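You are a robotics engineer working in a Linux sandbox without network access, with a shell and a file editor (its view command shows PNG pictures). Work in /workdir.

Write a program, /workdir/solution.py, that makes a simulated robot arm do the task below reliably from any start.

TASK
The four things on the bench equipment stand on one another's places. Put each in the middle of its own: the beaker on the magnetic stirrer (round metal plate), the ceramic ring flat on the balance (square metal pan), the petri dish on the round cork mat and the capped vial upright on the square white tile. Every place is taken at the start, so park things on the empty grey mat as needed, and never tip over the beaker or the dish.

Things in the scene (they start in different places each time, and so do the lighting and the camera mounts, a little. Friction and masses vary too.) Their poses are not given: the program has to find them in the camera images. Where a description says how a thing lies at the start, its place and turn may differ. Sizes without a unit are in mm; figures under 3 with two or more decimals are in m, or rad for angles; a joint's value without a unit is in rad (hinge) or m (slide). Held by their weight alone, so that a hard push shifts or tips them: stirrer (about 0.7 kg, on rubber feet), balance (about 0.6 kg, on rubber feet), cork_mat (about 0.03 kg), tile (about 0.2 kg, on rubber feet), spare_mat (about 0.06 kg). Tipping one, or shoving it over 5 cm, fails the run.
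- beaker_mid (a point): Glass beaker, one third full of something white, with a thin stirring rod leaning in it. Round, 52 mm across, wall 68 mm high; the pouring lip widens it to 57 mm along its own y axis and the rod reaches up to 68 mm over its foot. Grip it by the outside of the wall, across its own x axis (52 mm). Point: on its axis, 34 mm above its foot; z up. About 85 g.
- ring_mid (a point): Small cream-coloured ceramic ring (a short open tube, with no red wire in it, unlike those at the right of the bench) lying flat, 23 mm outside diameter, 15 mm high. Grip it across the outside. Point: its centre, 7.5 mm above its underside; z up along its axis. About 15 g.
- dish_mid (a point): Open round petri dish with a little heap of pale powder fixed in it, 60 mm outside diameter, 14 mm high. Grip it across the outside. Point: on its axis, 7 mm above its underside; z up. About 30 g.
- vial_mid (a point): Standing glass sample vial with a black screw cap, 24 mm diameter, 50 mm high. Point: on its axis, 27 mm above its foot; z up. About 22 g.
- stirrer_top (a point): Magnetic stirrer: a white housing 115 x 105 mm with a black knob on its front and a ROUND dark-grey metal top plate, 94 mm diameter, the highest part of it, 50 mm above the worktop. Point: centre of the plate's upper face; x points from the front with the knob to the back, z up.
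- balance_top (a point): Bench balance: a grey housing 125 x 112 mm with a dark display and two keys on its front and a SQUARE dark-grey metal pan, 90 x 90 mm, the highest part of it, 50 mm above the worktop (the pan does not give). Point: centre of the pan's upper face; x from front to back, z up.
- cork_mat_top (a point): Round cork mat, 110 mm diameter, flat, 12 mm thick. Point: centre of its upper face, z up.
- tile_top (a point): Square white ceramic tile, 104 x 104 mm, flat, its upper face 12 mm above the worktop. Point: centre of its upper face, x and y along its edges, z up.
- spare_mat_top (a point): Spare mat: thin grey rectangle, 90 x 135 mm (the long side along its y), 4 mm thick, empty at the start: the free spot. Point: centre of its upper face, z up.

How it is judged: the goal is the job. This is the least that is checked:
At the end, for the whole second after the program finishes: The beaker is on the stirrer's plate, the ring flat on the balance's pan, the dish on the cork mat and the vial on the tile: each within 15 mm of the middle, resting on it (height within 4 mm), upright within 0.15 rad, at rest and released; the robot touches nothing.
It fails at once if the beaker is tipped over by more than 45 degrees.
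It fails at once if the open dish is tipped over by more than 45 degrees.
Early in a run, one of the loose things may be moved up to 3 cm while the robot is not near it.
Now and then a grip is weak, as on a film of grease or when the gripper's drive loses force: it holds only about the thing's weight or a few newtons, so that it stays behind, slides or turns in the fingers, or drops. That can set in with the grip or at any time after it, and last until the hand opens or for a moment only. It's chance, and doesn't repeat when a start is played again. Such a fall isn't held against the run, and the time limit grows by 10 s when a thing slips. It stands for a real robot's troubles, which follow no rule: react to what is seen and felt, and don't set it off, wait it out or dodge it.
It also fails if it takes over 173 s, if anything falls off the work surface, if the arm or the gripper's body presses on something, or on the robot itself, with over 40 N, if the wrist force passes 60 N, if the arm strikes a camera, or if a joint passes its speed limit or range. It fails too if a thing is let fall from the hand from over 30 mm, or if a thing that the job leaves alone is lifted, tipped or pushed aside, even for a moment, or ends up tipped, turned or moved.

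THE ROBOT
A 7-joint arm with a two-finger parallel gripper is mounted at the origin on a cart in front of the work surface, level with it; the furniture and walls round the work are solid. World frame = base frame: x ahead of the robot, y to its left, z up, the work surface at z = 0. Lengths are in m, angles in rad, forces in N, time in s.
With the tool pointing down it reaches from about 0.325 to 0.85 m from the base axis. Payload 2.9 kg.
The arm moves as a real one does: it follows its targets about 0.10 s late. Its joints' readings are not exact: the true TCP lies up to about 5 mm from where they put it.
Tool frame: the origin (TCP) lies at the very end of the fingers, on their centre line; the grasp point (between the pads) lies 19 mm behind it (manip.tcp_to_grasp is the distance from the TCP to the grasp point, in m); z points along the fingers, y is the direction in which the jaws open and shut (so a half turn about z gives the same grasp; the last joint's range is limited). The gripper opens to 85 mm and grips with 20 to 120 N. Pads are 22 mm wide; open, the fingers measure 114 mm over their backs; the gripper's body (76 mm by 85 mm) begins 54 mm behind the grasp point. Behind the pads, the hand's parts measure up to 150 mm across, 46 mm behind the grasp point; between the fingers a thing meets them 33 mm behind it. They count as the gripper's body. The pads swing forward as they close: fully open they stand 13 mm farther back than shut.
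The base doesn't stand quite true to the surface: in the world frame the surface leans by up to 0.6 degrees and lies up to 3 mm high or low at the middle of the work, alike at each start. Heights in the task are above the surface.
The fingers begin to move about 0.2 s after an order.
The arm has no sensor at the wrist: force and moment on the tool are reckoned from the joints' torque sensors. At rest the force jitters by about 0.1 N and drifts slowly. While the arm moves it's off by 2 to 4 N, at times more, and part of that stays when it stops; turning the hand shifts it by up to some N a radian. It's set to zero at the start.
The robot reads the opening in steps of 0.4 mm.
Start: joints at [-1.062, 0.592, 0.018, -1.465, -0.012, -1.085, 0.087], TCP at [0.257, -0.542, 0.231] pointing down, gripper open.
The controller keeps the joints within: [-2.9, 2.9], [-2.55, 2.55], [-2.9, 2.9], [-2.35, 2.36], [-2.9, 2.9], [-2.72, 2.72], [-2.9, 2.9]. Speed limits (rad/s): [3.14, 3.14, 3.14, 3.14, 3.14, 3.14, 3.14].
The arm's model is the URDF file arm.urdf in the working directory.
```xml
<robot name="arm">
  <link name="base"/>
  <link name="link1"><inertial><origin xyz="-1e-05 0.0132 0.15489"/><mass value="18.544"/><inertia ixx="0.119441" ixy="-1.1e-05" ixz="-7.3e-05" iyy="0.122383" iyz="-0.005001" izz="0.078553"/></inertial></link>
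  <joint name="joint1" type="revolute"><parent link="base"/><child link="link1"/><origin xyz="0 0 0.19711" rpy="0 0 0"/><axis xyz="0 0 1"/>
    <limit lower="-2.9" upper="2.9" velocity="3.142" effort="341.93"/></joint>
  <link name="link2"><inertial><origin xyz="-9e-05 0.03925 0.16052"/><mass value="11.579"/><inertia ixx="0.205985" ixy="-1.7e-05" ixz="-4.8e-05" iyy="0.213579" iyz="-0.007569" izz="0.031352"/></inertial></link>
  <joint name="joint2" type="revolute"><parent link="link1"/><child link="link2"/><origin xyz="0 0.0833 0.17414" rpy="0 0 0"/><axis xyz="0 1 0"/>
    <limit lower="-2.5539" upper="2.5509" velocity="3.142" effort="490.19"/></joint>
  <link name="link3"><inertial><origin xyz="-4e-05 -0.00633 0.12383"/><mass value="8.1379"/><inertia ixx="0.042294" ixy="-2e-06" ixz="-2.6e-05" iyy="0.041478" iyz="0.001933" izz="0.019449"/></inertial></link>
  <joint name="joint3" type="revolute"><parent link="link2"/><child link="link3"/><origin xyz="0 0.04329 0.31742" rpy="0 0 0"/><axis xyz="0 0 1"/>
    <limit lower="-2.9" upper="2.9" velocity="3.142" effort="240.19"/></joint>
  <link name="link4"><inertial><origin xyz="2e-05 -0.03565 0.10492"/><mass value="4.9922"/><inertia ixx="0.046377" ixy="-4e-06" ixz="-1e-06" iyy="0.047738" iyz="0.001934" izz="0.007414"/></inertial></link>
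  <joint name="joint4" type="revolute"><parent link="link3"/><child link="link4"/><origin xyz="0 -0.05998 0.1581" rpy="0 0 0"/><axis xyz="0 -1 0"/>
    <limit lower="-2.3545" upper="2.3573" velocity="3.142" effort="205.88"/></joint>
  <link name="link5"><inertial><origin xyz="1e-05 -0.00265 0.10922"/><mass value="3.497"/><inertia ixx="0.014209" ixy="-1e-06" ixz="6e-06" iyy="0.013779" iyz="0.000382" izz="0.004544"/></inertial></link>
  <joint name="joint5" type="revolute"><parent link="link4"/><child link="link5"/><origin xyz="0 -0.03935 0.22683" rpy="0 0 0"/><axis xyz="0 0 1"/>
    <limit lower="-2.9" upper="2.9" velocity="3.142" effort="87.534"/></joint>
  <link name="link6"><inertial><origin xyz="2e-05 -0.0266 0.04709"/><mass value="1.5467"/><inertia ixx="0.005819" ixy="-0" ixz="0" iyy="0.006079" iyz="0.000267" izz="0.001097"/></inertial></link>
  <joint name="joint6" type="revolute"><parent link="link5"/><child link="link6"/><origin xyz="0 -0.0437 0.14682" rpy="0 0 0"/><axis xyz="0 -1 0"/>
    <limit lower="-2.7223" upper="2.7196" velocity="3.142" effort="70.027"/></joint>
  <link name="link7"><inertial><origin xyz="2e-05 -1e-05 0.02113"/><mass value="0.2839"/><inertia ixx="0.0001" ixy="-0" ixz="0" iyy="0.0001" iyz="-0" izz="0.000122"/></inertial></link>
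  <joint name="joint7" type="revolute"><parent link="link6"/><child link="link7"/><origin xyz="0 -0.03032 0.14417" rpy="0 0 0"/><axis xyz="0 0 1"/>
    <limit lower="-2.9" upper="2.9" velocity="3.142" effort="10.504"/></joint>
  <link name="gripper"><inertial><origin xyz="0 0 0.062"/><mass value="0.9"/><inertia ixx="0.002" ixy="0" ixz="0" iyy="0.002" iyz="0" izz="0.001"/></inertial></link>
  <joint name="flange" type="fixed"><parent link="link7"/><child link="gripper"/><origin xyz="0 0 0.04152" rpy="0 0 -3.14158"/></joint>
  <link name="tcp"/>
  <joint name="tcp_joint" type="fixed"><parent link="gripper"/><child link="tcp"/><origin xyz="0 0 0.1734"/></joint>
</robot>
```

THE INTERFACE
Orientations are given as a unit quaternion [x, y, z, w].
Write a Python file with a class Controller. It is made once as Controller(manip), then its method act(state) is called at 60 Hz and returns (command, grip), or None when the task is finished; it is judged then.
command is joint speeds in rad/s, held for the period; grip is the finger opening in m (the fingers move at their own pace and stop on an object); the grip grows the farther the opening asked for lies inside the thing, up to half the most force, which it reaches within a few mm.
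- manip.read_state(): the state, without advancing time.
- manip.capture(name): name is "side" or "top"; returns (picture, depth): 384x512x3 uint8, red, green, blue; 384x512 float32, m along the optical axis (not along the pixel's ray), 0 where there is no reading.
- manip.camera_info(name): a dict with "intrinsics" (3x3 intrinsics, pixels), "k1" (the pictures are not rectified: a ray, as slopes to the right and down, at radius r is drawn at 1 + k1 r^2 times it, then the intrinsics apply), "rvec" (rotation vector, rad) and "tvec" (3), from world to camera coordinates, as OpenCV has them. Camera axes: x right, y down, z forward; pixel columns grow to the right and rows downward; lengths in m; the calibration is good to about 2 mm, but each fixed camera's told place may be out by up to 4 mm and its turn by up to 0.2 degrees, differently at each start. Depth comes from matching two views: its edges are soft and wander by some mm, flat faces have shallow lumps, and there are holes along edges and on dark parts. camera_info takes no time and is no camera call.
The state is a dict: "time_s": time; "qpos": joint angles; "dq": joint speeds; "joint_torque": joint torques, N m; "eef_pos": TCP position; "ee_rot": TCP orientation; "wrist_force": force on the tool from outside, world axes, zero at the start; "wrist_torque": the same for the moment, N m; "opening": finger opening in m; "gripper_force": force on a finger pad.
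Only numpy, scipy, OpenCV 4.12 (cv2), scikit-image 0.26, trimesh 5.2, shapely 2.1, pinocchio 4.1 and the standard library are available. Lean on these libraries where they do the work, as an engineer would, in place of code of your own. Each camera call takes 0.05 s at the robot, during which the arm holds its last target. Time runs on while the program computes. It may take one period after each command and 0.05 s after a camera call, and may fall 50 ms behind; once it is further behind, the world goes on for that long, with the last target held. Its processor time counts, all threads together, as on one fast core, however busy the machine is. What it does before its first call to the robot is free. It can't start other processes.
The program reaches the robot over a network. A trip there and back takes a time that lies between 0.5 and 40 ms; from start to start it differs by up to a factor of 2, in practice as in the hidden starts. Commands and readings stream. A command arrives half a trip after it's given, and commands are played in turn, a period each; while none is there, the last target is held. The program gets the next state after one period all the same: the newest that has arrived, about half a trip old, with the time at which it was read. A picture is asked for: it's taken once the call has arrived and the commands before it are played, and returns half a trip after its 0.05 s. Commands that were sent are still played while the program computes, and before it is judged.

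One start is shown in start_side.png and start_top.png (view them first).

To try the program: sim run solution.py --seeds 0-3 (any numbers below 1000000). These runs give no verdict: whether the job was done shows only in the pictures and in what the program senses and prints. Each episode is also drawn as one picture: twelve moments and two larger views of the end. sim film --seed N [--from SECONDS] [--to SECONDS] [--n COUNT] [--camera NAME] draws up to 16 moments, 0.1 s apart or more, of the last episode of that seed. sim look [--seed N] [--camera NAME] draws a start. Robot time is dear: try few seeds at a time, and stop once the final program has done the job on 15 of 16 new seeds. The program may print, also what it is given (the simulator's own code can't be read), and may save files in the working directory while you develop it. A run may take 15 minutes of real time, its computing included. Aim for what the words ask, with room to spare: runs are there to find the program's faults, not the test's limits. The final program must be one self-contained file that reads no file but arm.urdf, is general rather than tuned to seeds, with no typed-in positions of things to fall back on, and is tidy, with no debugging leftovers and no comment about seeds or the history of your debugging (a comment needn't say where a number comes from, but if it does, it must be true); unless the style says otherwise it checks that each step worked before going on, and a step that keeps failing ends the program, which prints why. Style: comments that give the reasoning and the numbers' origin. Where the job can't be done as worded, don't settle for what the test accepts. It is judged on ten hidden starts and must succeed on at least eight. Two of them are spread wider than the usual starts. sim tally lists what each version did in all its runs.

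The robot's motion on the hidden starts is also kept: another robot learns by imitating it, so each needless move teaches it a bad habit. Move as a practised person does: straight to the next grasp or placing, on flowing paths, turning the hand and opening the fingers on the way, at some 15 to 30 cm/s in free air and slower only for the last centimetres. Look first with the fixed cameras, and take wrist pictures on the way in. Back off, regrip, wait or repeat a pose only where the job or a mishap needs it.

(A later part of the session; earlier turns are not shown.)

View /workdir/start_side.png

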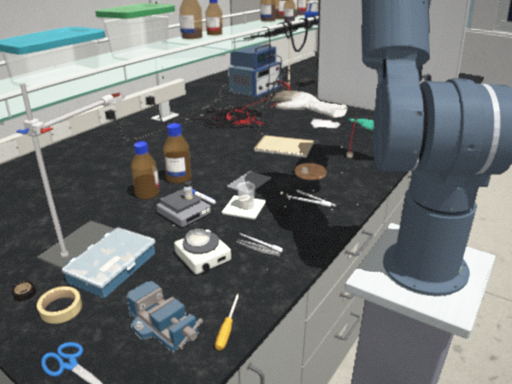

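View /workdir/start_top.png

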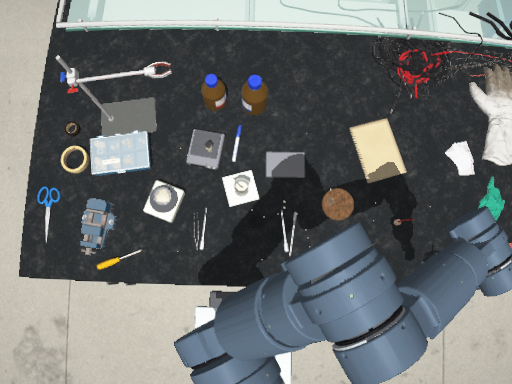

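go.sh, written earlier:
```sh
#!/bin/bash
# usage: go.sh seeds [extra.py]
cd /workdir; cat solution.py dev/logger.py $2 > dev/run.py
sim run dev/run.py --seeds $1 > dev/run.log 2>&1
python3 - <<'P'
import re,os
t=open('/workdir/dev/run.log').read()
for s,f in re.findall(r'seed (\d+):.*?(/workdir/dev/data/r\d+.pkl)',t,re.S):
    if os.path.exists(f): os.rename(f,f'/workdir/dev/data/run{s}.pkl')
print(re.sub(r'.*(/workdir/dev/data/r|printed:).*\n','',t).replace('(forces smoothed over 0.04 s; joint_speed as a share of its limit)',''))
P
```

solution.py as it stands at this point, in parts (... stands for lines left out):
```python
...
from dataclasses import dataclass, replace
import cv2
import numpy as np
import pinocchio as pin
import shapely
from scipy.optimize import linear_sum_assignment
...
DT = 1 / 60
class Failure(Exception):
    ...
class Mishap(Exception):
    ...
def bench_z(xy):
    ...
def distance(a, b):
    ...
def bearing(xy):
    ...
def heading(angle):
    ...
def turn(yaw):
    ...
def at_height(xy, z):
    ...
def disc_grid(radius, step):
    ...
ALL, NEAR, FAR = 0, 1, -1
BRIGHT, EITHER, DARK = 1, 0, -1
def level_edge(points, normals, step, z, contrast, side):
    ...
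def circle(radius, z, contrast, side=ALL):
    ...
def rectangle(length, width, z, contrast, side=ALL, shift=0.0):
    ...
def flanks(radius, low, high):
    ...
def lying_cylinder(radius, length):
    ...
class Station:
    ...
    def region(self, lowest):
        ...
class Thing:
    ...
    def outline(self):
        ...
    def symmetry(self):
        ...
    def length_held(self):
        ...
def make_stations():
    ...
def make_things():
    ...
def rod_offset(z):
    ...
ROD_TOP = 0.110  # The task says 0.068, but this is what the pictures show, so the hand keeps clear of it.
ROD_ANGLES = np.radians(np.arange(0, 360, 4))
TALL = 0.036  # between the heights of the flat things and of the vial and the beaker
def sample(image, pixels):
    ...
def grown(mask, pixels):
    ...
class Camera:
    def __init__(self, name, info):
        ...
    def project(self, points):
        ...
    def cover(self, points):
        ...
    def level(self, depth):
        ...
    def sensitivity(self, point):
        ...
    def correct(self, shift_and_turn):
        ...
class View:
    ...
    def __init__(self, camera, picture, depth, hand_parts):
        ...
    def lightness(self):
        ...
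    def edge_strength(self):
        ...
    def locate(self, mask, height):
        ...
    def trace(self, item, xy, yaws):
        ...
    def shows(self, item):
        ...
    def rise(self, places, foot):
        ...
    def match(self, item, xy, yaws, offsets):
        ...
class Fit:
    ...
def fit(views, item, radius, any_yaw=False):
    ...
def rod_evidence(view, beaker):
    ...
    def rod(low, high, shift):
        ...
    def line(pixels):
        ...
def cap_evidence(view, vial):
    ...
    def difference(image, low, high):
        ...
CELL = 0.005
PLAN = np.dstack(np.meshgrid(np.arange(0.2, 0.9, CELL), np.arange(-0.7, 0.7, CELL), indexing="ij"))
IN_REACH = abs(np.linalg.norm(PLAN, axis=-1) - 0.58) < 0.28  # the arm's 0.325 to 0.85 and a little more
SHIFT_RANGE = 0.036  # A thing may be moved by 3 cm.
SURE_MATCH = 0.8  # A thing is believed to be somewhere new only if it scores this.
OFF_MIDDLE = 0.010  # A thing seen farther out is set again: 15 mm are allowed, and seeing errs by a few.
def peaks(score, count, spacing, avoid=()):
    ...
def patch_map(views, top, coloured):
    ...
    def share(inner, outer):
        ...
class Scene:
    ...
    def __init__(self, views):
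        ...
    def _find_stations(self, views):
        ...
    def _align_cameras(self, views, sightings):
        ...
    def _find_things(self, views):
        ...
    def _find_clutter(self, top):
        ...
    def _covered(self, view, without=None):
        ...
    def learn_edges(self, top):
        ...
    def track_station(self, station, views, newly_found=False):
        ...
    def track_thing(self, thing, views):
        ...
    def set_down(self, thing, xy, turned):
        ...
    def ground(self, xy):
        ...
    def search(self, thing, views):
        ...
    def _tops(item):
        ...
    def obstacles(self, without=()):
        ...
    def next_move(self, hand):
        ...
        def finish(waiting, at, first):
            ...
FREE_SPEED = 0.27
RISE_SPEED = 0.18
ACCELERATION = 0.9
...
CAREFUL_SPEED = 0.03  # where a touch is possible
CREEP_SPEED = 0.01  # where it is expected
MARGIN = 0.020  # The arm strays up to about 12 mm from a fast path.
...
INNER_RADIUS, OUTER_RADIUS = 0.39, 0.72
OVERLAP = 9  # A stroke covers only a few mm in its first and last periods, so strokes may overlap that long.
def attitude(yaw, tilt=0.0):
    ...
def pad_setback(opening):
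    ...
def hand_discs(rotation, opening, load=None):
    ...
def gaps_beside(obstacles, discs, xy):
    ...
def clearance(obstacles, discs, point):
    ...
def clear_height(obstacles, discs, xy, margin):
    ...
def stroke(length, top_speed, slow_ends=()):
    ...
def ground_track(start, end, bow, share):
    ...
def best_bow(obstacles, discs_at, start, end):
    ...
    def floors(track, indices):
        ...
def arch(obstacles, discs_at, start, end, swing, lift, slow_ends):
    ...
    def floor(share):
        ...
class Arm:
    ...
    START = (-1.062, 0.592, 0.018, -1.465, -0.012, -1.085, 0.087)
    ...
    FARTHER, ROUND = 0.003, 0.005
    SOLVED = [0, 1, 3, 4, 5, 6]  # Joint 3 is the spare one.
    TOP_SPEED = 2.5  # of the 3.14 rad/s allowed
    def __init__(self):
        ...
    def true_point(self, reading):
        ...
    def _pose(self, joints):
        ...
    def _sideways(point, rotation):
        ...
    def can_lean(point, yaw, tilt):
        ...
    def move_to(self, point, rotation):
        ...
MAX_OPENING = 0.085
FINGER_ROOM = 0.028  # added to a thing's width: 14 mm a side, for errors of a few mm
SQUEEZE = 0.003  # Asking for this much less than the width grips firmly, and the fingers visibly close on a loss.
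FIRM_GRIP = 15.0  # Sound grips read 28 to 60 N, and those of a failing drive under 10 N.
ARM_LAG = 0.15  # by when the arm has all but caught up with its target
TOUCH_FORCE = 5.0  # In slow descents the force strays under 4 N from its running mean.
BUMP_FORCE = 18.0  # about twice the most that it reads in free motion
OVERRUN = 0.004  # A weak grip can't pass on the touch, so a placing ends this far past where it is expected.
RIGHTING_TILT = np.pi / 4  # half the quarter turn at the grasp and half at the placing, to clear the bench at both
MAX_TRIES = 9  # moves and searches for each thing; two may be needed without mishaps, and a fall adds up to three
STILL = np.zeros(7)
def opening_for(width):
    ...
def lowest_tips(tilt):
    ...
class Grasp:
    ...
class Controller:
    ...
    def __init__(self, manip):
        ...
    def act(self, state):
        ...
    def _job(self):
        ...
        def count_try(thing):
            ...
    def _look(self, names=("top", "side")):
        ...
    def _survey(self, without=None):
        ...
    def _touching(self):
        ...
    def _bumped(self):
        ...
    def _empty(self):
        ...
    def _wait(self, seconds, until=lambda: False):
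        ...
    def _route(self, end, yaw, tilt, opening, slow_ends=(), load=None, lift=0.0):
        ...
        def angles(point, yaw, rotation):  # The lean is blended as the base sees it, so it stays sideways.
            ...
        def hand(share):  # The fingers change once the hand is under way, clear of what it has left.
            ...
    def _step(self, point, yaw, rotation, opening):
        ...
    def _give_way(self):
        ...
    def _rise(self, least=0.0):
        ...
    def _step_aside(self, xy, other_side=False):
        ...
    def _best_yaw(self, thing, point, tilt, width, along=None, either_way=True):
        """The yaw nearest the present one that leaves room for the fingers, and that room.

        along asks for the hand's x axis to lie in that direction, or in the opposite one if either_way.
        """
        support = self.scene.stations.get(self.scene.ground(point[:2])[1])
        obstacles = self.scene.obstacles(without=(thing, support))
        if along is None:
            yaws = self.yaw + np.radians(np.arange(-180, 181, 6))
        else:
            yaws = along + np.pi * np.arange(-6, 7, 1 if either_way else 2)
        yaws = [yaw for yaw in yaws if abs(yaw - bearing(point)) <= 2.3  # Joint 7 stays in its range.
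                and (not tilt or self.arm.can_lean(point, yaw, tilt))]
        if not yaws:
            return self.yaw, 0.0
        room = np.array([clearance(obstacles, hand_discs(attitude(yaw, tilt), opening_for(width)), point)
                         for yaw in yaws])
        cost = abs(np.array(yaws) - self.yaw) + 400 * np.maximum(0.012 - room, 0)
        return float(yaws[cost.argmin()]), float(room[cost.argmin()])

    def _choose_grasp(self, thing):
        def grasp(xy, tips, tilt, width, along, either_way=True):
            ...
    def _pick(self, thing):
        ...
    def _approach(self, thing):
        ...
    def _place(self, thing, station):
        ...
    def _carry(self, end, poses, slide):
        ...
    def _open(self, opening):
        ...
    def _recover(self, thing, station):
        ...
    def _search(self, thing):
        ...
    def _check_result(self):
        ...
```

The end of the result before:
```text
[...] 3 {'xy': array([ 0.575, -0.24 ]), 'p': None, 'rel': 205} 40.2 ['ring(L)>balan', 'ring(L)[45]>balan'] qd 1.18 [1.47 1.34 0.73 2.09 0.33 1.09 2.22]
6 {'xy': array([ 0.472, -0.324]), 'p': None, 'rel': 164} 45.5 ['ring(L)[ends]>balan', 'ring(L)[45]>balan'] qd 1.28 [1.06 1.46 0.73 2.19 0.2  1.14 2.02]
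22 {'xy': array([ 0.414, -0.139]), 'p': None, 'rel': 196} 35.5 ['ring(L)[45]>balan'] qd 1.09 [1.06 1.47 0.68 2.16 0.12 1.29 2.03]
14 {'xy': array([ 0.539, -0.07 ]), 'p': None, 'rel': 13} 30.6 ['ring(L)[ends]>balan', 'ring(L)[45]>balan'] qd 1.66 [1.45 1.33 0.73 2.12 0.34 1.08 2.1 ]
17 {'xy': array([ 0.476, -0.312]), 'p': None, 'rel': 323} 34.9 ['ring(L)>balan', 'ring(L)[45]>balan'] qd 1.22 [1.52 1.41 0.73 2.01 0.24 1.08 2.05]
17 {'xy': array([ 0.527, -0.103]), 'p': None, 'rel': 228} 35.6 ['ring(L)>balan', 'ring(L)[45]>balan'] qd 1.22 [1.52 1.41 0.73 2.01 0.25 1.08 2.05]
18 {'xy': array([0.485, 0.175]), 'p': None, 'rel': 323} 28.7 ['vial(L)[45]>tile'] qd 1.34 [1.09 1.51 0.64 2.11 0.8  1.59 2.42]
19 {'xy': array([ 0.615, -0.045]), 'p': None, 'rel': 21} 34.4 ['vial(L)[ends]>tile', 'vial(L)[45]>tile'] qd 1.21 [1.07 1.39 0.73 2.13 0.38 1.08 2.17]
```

```bash
cd /workdir && sed -i 's/            return self.yaw, 0.0$/            return self.yaw, -np.inf/' solution.py && (echo "SHIFT=False;FAULTS=dict(beaker=['stay'],vial=['stay',.3],ring=[.35],dish=[.35])"; cat dev/x_inj.py) > dev/x1.py; dev/go.sh 26-27 dev/x1.py
```

```text
seed 26: stopped at 58.98 s: the program stopped with an error, or used up its computing time (58.98 s, 1.52 s of it while the program computed)
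  peaks : {'wrist_N': 13.85, 'joint_speed': 0.36}
    Traceback (most recent call last):
      File "/workdir/dev/run.py", line 1304, in act
        r=super().act(st);f=s._f
      File "/workdir/dev/run.py", line 1281, in act
        if r is None: s._dump()
                      ~~~~~~~^^
      File "/workdir/dev/run.py", line 1272, in _dump
        def _dump(s): _pk.dump(dict(log=s._log,pics=s._pics,info=s._info,ev=_EV),open(s._name,'wb'))
                      ~~~~~~~~^^^^^^^^^^^^^^^^^^^^^^^^^^^^^^^^^^^^^^^^^^^^^^^^^^^^^^^^^^^^^^^^^^^^^^
    OSError: [Errno 27] File too large
      [4.4] carry vial  spare mat stay tilt 0.0 op 22.6
    At 5.2 s the vial slipped from the fingers.
      [8.7] carry vial  spare mat 0.3 tilt 0.0 op 22.6
    At 9.3 s the vial slipped from the fingers.
      [12.6] carry vial  spare mat  tilt 0.0 op 22.6
      [18.8] carry beaker  stirrer stay tilt 0.0 op 50.5
    At 19.6 s the beaker slipped from the fingers.
      [23.3] carry beaker  stirrer  tilt 0.0 op 50.5
      [28.9] carry vial  tile  tilt 0.0 op 22.6
      [34.8] carry dish  spare mat 0.35 tilt 0.0 op 58.1
      drop at [0.509 0.089 0.088]
    At 36.5 s the dish slipped from the fingers.
      [39.3] search dish True [0.505 0.023] tile  0
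      [43.2] carry ring  balance 0.35 tilt 0.0 op 21.1
      drop at [0.59  0.181 0.082]
    At 44.6 s the ring slipped from the fingers.
      [47.6] search ring True [0.528 0.186] None  0
      [50.8] carry dish  cork mat  tilt 0.0 op 58.1
      [56.0] carry ring  balance  tilt 0.0 op 21.1
    done at 58.85 {'beaker': ('stirrer', 3.7), 'ring': ('balance', 2.0), 'dish': ('cork mat', 4.9), 'vial': ('tile', 4.4)}
seed 27: stopped at 64.94 s: the program stopped with an error, or used up its computing time (64.94 s, 1.64 s of it while the program computed)
  peaks : {'wrist_N': 15.41, 'joint_speed': 0.44}
    Traceback (most recent call last):
      File "/workdir/dev/run.py", line 1304, in act
        r=super().act(st);f=s._f
      File "/workdir/dev/run.py", line 1281, in act
        if r is None: s._dump()
                      ~~~~~~~^^
      File "/workdir/dev/run.py", line 1272, in _dump
        def _dump(s): _pk.dump(dict(log=s._log,pics=s._pics,info=s._info,ev=_EV),open(s._name,'wb'))
                      ~~~~~~~~^^^^^^^^^^^^^^^^^^^^^^^^^^^^^^^^^^^^^^^^^^^^^^^^^^^^^^^^^^^^^^^^^^^^^^
    OSError: [Errno 27] File too large
      [3.4] carry beaker  spare mat stay tilt 0.0 op 50.1
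    At 4.2 s the beaker slipped from the fingers.
      [7.3] carry vial  spare mat stay tilt 0.0 op 23.0
    At 8.1 s the vial slipped from the fingers.
      [11.6] search vial True [ 0.662 -0.102] balance  0
      [15.4] carry beaker  spare mat  tilt 0.0 op 50.5
      [23.2] carry dish  cork mat 0.35 tilt 0.0 op 58.1
      drop at [ 0.462 -0.102  0.076]
    At 24.7 s the dish slipped from the fingers.
      [27.4] search dish True [ 0.536 -0.169] None  0
      [30.6] carry dish  cork mat  tilt 0.0 op 58.1
      [37.6] carry beaker  stirrer  tilt 0.0 op 50.5
      [43.2] carry ring  spare mat 0.35 tilt 0.0 op 21.5
      drop at [0.555 0.183 0.044]
    At 44.8 s the ring slipped from the fingers.
      [47.7] search ring True [0.51  0.206] None  0
      [51.2] carry vial  tile 0.3 tilt 0.0 op 23.0
    At 51.8 s the vial slipped from the fingers.
      [55.3] carry vial  tile  tilt 0.0 op 23.0
      [61.1] carry ring  balance  tilt 0.0 op 20.7
    done at 64.8083 {'beaker': ('stirrer', 1.2), 'ring': ('balance', 4.1), 'dish': ('cork mat', 1.1), 'vial': ('tile', 1.2)}
seed 26 drawn, picture: /workdir/pics/film_48_26.png
seed 27 drawn, picture: /workdir/pics/film_48_27.png
2 run
```

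```bash
cd /workdir/dev; ls -la data/run26.pkl; python3 - <<'E'
import pickle,numpy as np
np.set_printoptions(precision=1,suppress=True,linewidth=200)
for seed,t0,t1 in ((26,8.4,9.6),(27,51.0,52.1)):
    u=pickle._Unpickler(open(f'data/run{seed}.pkl','rb'))
    try:u.load()
    except Exception as e: pass
    L=max((v for v in u.memo.values() if isinstance(v,list)),key=len)
    pickle.dump(dict(log=L,ev=[],pics=[]),open(f'data/run{seed}.pkl','wb'))
    for l in L:
        s=l[0]
        if t0<s['time_s']<t1: print(f"{s['time_s']:.2f} z {s['eef_pos'][2]*1e3:.1f} tgt {l[1]*1e3} op {s['opening']*1e3:.1f} cmd {l[2]*1e3:.1f} gf {s['gripper_force']:.1f}",s['wrist_force'])
E
```

```text
-rw-r--r-- 1 agent agent 67108864 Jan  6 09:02 data/run26.pkl
8.41 z 60.5 tgt [ 663.9 -141.    60.4] op 52.0 cmd 21.0 gf 0.0 [0.6 0.1 0.1]
8.43 z 60.3 tgt [ 663.9 -141.    60.4] op 52.0 cmd 21.0 gf 0.0 [0.7 0.1 0.2]
8.57 z 60.3 tgt [ 663.9 -141.    60.4] op 43.7 cmd 21.0 gf 0.0 [0.8 0.  0.3]
8.58 z 60.3 tgt [ 663.9 -141.    60.4] op 41.1 cmd 21.0 gf 0.0 [0.8 0.1 0.2]
8.60 z 60.3 tgt [ 663.9 -141.    60.4] op 38.8 cmd 21.0 gf 0.0 [ 0.8 -0.   0.2]
8.62 z 60.2 tgt [ 663.9 -141.    60.4] op 36.2 cmd 21.0 gf 0.0 [0.9 0.1 0. ]
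8.63 z 60.2 tgt [ 663.9 -141.    60.4] op 33.9 cmd 21.0 gf 0.0 [ 0.4 -0.2  0.2]
8.65 z 60.2 tgt [ 663.9 -141.    60.4] op 31.3 cmd 21.0 gf 0.0 [ 0.8 -0.1 -0.2]
8.67 z 60.2 tgt [ 663.9 -141.    60.4] op 28.7 cmd 21.0 gf 0.0 [ 0.6 -0.  -0.1]
8.68 z 60.2 tgt [ 663.9 -141.    60.4] op 26.4 cmd 21.0 gf 0.2 [ 0.7 -0.1  0.2]
8.70 z 60.2 tgt [ 663.9 -141.    60.4] op 23.8 cmd 21.0 gf 3.1 [0.8 0.1 1.5]
8.72 z 60.4 tgt [ 663.9 -141.    60.4] op 22.6 cmd 21.0 gf 59.2 [-1.2  0.6  3. ]
8.73 z 60.5 tgt [ 663.9 -141.    60.4] op 22.6 cmd 21.0 gf 58.6 [ 2.  -0.3  0.1]
8.75 z 60.6 tgt [ 663.9 -141.    60.4] op 22.6 cmd 21.0 gf 58.6 [0.6 0.4 0.4]
8.77 z 60.5 tgt [ 663.9 -141.    60.4] op 22.6 cmd 21.0 gf 58.6 [0.8 0.1 0.4]
8.78 z 60.4 tgt [ 663.9 -141.    60.5] op 22.6 cmd 21.0 gf 58.6 [ 0.8 -0.1 -0. ]
8.80 z 60.3 tgt [ 663.9 -141.    60.8] op 22.6 cmd 21.0 gf 59.1 [0.5 0.3 8. ]
8.82 z 60.4 tgt [ 663.9 -141.    61.1] op 22.6 cmd 21.0 gf 58.8 [ 0.1 -0.1  2. ]
8.83 z 60.4 tgt [ 663.9 -141.    61.7] op 22.6 cmd 21.0 gf 58.8 [ 1.4 -0.2  0.6]
8.85 z 60.4 tgt [ 663.9 -141.    62.4] op 22.6 cmd 21.0 gf 58.8 [0.5 0.4 1. ]
8.87 z 60.4 tgt [ 663.9 -141.    63.4] op 22.6 cmd 21.0 gf 58.8 [0.7 0.3 2.1]
8.88 z 60.4 tgt [ 663.9 -141.    64.7] op 22.6 cmd 21.0 gf 58.8 [0.3 0.2 2.2]
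8.90 z 60.4 tgt [ 663.9 -141.    66.2] op 22.6 cmd 21.0 gf 58.8 [0.6 0.2 2.3]
8.92 z 60.4 tgt [ 663.9 -141.    67.9] op 22.6 cmd 21.0 gf 58.8 [0.5 0.  2.1]
8.93 z 60.4 tgt [ 663.9 -141.    69.9] op 22.6 cmd 21.0 gf 58.8 [ 0.6 -0.1  1.4]
8.95 z 60.4 tgt [ 663.9 -141.    72.2] op 23.0 cmd 21.0 gf 45.7 [ 0.6 -0.1 -0.1]
8.97 z 60.3 tgt [ 663.9 -141.    74.6] op 23.4 cmd 21.0 gf 24.1 [ 0.8  0.  -0.2]
8.98 z 60.3 tgt [ 663.9 -141.    77.3] op 23.8 cmd 21.0 gf 13.4 [ 0.8  0.1 -0.2]
9.00 z 60.2 tgt [ 663.9 -141.    80. ] op 23.8 cmd 21.0 gf 7.9 [ 1.  -0.3  0.4]
9.02 z 60.2 tgt [ 663.9 -141.    82.9] op 23.8 cmd 21.0 gf 4.3 [ 1.8 -0.6 -0.9]
9.03 z 60.4 tgt [ 663.9 -141.1   85.8] op 23.8 cmd 21.0 gf 2.6 [ 2.  -0.3 -1.5]
9.05 z 60.9 tgt [ 663.8 -141.1   88.7] op 23.8 cmd 21.0 gf 1.4 [ 2.  -0.1 -2.1]
9.07 z 61.9 tgt [ 663.7 -141.3   91.5] op 24.1 cmd 21.0 gf 0.9 [ 1.5  0.3 -2.6]
9.08 z 63.3 tgt [ 663.4 -141.6   94.2] op 24.1 cmd 21.0 gf 0.5 [ 0.8  0.1 -2.8]
9.10 z 65.3 tgt [ 663.1 -142.    96.8] op 24.1 cmd 21.0 gf 0.5 [ 0.2  0.  -3. ]
9.12 z 67.8 tgt [ 662.6 -142.6   99.1] op 24.1 cmd 21.0 gf 0.4 [-0.2  0.2 -3. ]
9.13 z 70.8 tgt [ 662.  -143.4  101.1] op 24.1 cmd 21.0 gf 0.4 [-0.1  0.5 -2.5]
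9.15 z 74.0 tgt [ 661.2 -144.4  102.9] op 24.1 cmd 21.0 gf 0.4 [-0.6  0.4 -1.8]
9.17 z 77.5 tgt [ 660.3 -145.6  104.5] op 24.1 cmd 21.0 gf 0.3 [-0.7  1.  -2.6]
9.18 z 81.3 tgt [ 659.2 -147.   105.7] op 24.1 cmd 21.0 gf 0.3 [-0.4  1.6 -2.4]
9.20 z 85.1 tgt [ 658.  -148.5  106.7] op 24.1 cmd 21.0 gf 0.2 [-0.   1.4 -1.5]
9.22 z 89.0 tgt [ 656.6 -150.3  107.4] op 24.1 cmd 21.0 gf 0.2 [ 0.3  1.  -0.8]
9.23 z 92.8 tgt [ 655.1 -152.3  107.8] op 24.1 cmd 21.0 gf 0.2 [0.9 0.7 0.1]
9.25 z 96.4 tgt [ 653.4 -154.5  108.1] op 23.8 cmd 21.0 gf 0.1 [0.7 1.1 0. ]
9.27 z 99.8 tgt [ 651.5 -156.8  108.3] op 23.4 cmd 21.0 gf 0.0 [0.  1.3 0.6]
9.28 z 102.9 tgt [ 649.5 -159.4  108.3] op 22.6 cmd 21.0 gf 0.0 [-0.2  2.   0.5]
9.30 z 105.8 tgt [ 649.5 -159.4  108.3] op 21.5 cmd 52.0 gf 0.0 [-0.5  2.3  0. ]
9.32 z 108.4 tgt [ 649.5 -159.4  108.3] op 20.7 cmd 52.0 gf 0.0 [0.  2.4 0.5]
9.33 z 110.6 tgt [ 649.5 -159.4  108.3] op 21.1 cmd 52.0 gf 0.0 [2.3 1.8 0.9]
9.35 z 112.5 tgt [ 649.5 -159.4  108.4] op 21.1 cmd 52.0 gf 0.0 [3.4 1.7 1.4]
9.37 z 114.0 tgt [ 649.5 -159.4  108.5] op 21.1 cmd 52.0 gf 0.0 [2.8 1.2 1.5]
9.38 z 114.9 tgt [ 649.5 -159.4  108.7] op 21.1 cmd 52.0 gf 0.0 [1.7 0.5 1.9]
9.40 z 115.5 tgt [ 649.5 -159.4  109.1] op 21.1 cmd 52.0 gf 0.0 [ 0.  -0.7  1.8]
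9.42 z 115.6 tgt [ 649.5 -159.4  109.6] op 21.1 cmd 52.0 gf 0.0 [-0.  -1.8  2.1]
9.43 z 115.4 tgt [ 649.5 -159.4  110.4] op 21.1 cmd 52.0 gf 0.0 [ 0.  -1.7  1.5]
9.45 z 114.9 tgt [ 649.5 -159.4  111.4] op 21.1 cmd 52.0 gf 0.0 [ 0.6 -1.8  1.5]
9.47 z 114.1 tgt [ 649.5 -159.4  112.7] op 21.1 cmd 52.0 gf 0.0 [ 0.1 -2.   0.6]
9.48 z 113.3 tgt [ 649.5 -159.4  114.2] op 21.1 cmd 52.0 gf 0.0 [-0.2 -1.1 -0.3]
9.50 z 112.6 tgt [ 649.5 -159.4  115.9] op 21.1 cmd 52.0 gf 0.0 [-0.2 -0.1 -1.3]
9.52 z 112.1 tgt [ 649.5 -159.4  117.9] op 21.5 cmd 52.0 gf 0.0 [ 0.4  1.2 -1.6]
9.53 z 111.9 tgt [ 649.5 -159.4  120. ] op 23.4 cmd 52.0 gf 0.0 [ 0.5  1.3 -1.7]
9.55 z 112.0 tgt [ 649.5 -159.4  122.2] op 25.6 cmd 52.0 gf 0.0 [ 0.7  1.4 -1.6]
9.57 z 112.4 tgt [ 649.5 -159.4  124.5] op 28.3 cmd 52.0 gf 0.0 [ 1.5  1.5 -0.9]
9.58 z 112.9 tgt [ 649.5 -159.4  126.6] op 30.5 cmd 52.0 gf 0.0 [ 2.7  1.3 -0.7]
51.08 z 60.3 tgt [ 662.1 -101.7   60.5] op 44.9 cmd 21.0 gf 0.0 [-4.4  2.7  1.9]
51.09 z 60.3 tgt [ 662.1 -101.7   60.5] op 42.6 cmd 21.0 gf 0.0 [-4.4  2.7  1.9]
51.11 z 60.3 tgt [ 662.1 -101.7   60.5] op 40.0 cmd 21.0 gf 0.0 [-4.5  2.7  1.8]
51.12 z 60.2 tgt [ 662.1 -101.7   60.5] op 37.3 cmd 21.0 gf 0.0 [-4.5  2.8  1.8]
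51.14 z 60.2 tgt [ 662.1 -101.7   60.5] op 35.1 cmd 21.0 gf 0.0 [-4.4  2.6  1.6]
51.16 z 60.2 tgt [ 662.1 -101.7   60.5] op 32.4 cmd 21.0 gf 0.0 [-4.5  2.7  1.6]
51.17 z 60.1 tgt [ 662.1 -101.7   60.5] op 30.2 cmd 21.0 gf 0.0 [-4.4  2.6  1.6]
51.19 z 60.2 tgt [ 662.1 -101.7   60.5] op 27.5 cmd 21.0 gf 0.0 [-4.4  2.6  1.6]
51.21 z 60.2 tgt [ 662.1 -101.7   60.5] op 24.9 cmd 21.0 gf 0.0 [-4.4  2.8  1.7]
51.23 z 60.2 tgt [ 662.1 -101.7   60.5] op 23.0 cmd 21.0 gf 43.9 [-5.   3.8 12.6]
51.24 z 60.4 tgt [ 662.1 -101.7   60.5] op 22.6 cmd 21.0 gf 58.7 [-4.5  2.7  1.8]
51.26 z 60.5 tgt [ 662.1 -101.7   60.5] op 22.6 cmd 21.0 gf 58.6 [-3.6  2.6  1.6]
51.27 z 60.6 tgt [ 662.1 -101.7   60.5] op 22.6 cmd 21.0 gf 58.6 [-4.8  2.9  1.4]
51.29 z 60.5 tgt [ 662.1 -101.7   60.6] op 22.6 cmd 21.0 gf 58.6 [-4.3  2.4  1.4]
51.31 z 60.3 tgt [ 662.1 -101.7   60.9] op 22.6 cmd 21.0 gf 59.1 [-5.   3.2  9.1]
51.33 z 60.3 tgt [ 662.1 -101.7   61.2] op 22.6 cmd 21.0 gf 59.0 [-5.6  2.8  5.8]
51.34 z 60.4 tgt [ 662.1 -101.7   61.8] op 22.6 cmd 21.0 gf 58.8 [-3.9  2.6  2.4]
51.36 z 60.4 tgt [ 662.1 -101.7   62.5] op 22.6 cmd 21.0 gf 58.7 [-4.4  2.8  1.9]
51.38 z 60.4 tgt [ 662.1 -101.7   63.6] op 22.6 cmd 21.0 gf 58.8 [-4.8  2.9  3.7]
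51.39 z 60.4 tgt [ 662.1 -101.7   64.8] op 22.6 cmd 21.0 gf 58.8 [-4.9  2.9  3.8]
51.41 z 60.4 tgt [ 662.1 -101.7   66.3] op 22.6 cmd 21.0 gf 58.8 [-4.8  2.6  3.6]
51.42 z 60.4 tgt [ 662.1 -101.7   68.1] op 22.6 cmd 21.0 gf 58.8 [-4.8  2.8  3.8]
51.44 z 60.4 tgt [ 662.1 -101.7   70. ] op 22.6 cmd 21.0 gf 58.8 [-4.6  2.6  3.5]
51.46 z 60.3 tgt [ 662.1 -101.7   72.3] op 23.4 cmd 21.0 gf 30.8 [-4.2  2.7  1.5]
51.48 z 60.3 tgt [ 662.1 -101.7   74.7] op 23.4 cmd 21.0 gf 19.1 [-4.4  2.8  1.4]
51.49 z 60.2 tgt [ 662.1 -101.7   77.4] op 23.8 cmd 21.0 gf 10.1 [-4.7  2.8  1.7]
51.51 z 60.2 tgt [ 662.1 -101.7   80.1] op 23.8 cmd 21.0 gf 5.8 [-4.4  2.4  1.7]
51.52 z 60.2 tgt [ 662.1 -101.7   83. ] op 23.8 cmd 21.0 gf 3.4 [-4.1  2.4  0.9]
51.54 z 60.3 tgt [ 662.1 -101.6   85.9] op 23.8 cmd 21.0 gf 1.9 [-3.1  2.4  0.2]
51.56 z 60.7 tgt [ 662.1 -101.5   88.8] op 23.8 cmd 21.0 gf 1.4 [-3.   2.9 -0.5]
51.58 z 61.5 tgt [ 662.2 -101.3   91.7] op 24.1 cmd 21.0 gf 1.2 [-3.1  2.9 -1. ]
51.59 z 62.7 tgt [ 662.2 -100.9   94.4] op 24.1 cmd 21.0 gf 1.0 [-3.8  2.8 -1.5]
51.61 z 64.4 tgt [ 662.3 -100.4   96.9] op 24.1 cmd 21.0 gf 1.0 [-4.7  2.6 -1.9]
51.62 z 66.7 tgt [662.4 -99.6  99.2] op 24.1 cmd 21.0 gf 0.9 [-5.   2.8 -1.7]
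51.64 z 69.5 tgt [662.5 -98.6 101.2] op 24.1 cmd 21.0 gf 0.8 [-4.6  2.6 -0.9]
51.66 z 72.6 tgt [662.6 -97.4 103.1] op 24.1 cmd 21.0 gf 0.8 [-4.9  2.2 -0.9]
51.67 z 76.0 tgt [662.8 -95.9 104.6] op 24.1 cmd 21.0 gf 0.7 [-5.5  2.1 -0.4]
51.69 z 79.6 tgt [663.  -94.2 105.8] op 24.1 cmd 21.0 gf 0.6 [-5.9  1.4  0.1]
51.71 z 83.4 tgt [663.3 -92.2 106.8] op 24.1 cmd 21.0 gf 0.5 [-5.1  1.5  0.3]
51.73 z 87.3 tgt [663.6 -90.  107.5] op 24.1 cmd 21.0 gf 0.4 [-3.9  1.4  0.8]
51.74 z 91.3 tgt [663.9 -87.5 108. ] op 23.8 cmd 21.0 gf 0.4 [-4.2  1.2  1.3]
51.76 z 95.1 tgt [664.2 -84.7 108.2] op 23.8 cmd 21.0 gf 0.4 [-4.3  1.1  1.3]
51.77 z 98.7 tgt [664.6 -81.8 108.4] op 23.4 cmd 21.0 gf 0.0 [-3.6  0.9  1.7]
51.79 z 102.1 tgt [665.  -78.5 108.4] op 21.9 cmd 21.0 gf 0.0 [-3.7  0.9  1.9]
51.81 z 105.1 tgt [665.  -78.5 108.4] op 21.1 cmd 52.0 gf 0.0 [-3.5  0.5  2.8]
51.83 z 107.6 tgt [665.  -78.5 108.4] op 21.1 cmd 52.0 gf 0.0 [-3.8 -0.2  3. ]
51.84 z 109.7 tgt [665.  -78.5 108.5] op 21.1 cmd 52.0 gf 0.0 [-3.6 -0.1  2.8]
51.86 z 111.2 tgt [665.  -78.5 108.5] op 21.1 cmd 52.0 gf 0.0 [-3.6 -0.5  2.6]
51.88 z 112.1 tgt [665.  -78.5 108.6] op 21.1 cmd 52.0 gf 0.0 [-3.3 -0.6  3. ]
51.89 z 112.6 tgt [665.  -78.5 108.8] op 21.1 cmd 52.0 gf 0.0 [-3.4  0.4  2.5]
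51.91 z 112.7 tgt [665.  -78.5 109.2] op 21.1 cmd 52.0 gf 0.0 [-3.6  2.   2.4]
51.92 z 112.5 tgt [665.  -78.5 109.8] op 21.1 cmd 52.0 gf 0.0 [-3.7  3.6  1.9]
51.94 z 112.0 tgt [665.  -78.5 110.5] op 21.1 cmd 52.0 gf 0.0 [-3.2  4.7  1.4]
51.96 z 111.4 tgt [665.  -78.5 111.5] op 21.1 cmd 52.0 gf 0.0 [-3.2  5.5  0.9]
51.98 z 111.0 tgt [665.  -78.5 112.8] op 21.1 cmd 52.0 gf 0.0 [-3.6  5.4 -0.1]
51.99 z 110.7 tgt [665.  -78.5 114.3] op 21.1 cmd 52.0 gf 0.0 [-3.9  4.5 -0.4]
52.01 z 110.8 tgt [665.  -78.5 116. ] op 21.1 cmd 52.0 gf 0.0 [-3.8  3.7 -0.7]
52.02 z 111.1 tgt [665.  -78.5 118. ] op 21.1 cmd 52.0 gf 0.0 [-3.9  2.6 -0.3]
52.04 z 111.5 tgt [665.  -78.5 120.1] op 22.2 cmd 52.0 gf 0.0 [-3.6  1.9  0.3]
52.06 z 111.9 tgt [665.  -78.5 122.3] op 24.5 cmd 52.0 gf 0.0 [-3.7  1.3  0.1]
52.08 z 112.3 tgt [665.  -78.5 124.6] op 26.8 cmd 52.0 gf 0.0 [-4.1  0.8  0.3]
52.09 z 112.6 tgt [665.  -78.5 126.8] op 29.4 cmd 52.0 gf 0.0 [-3.7  0.4  0.2]
```

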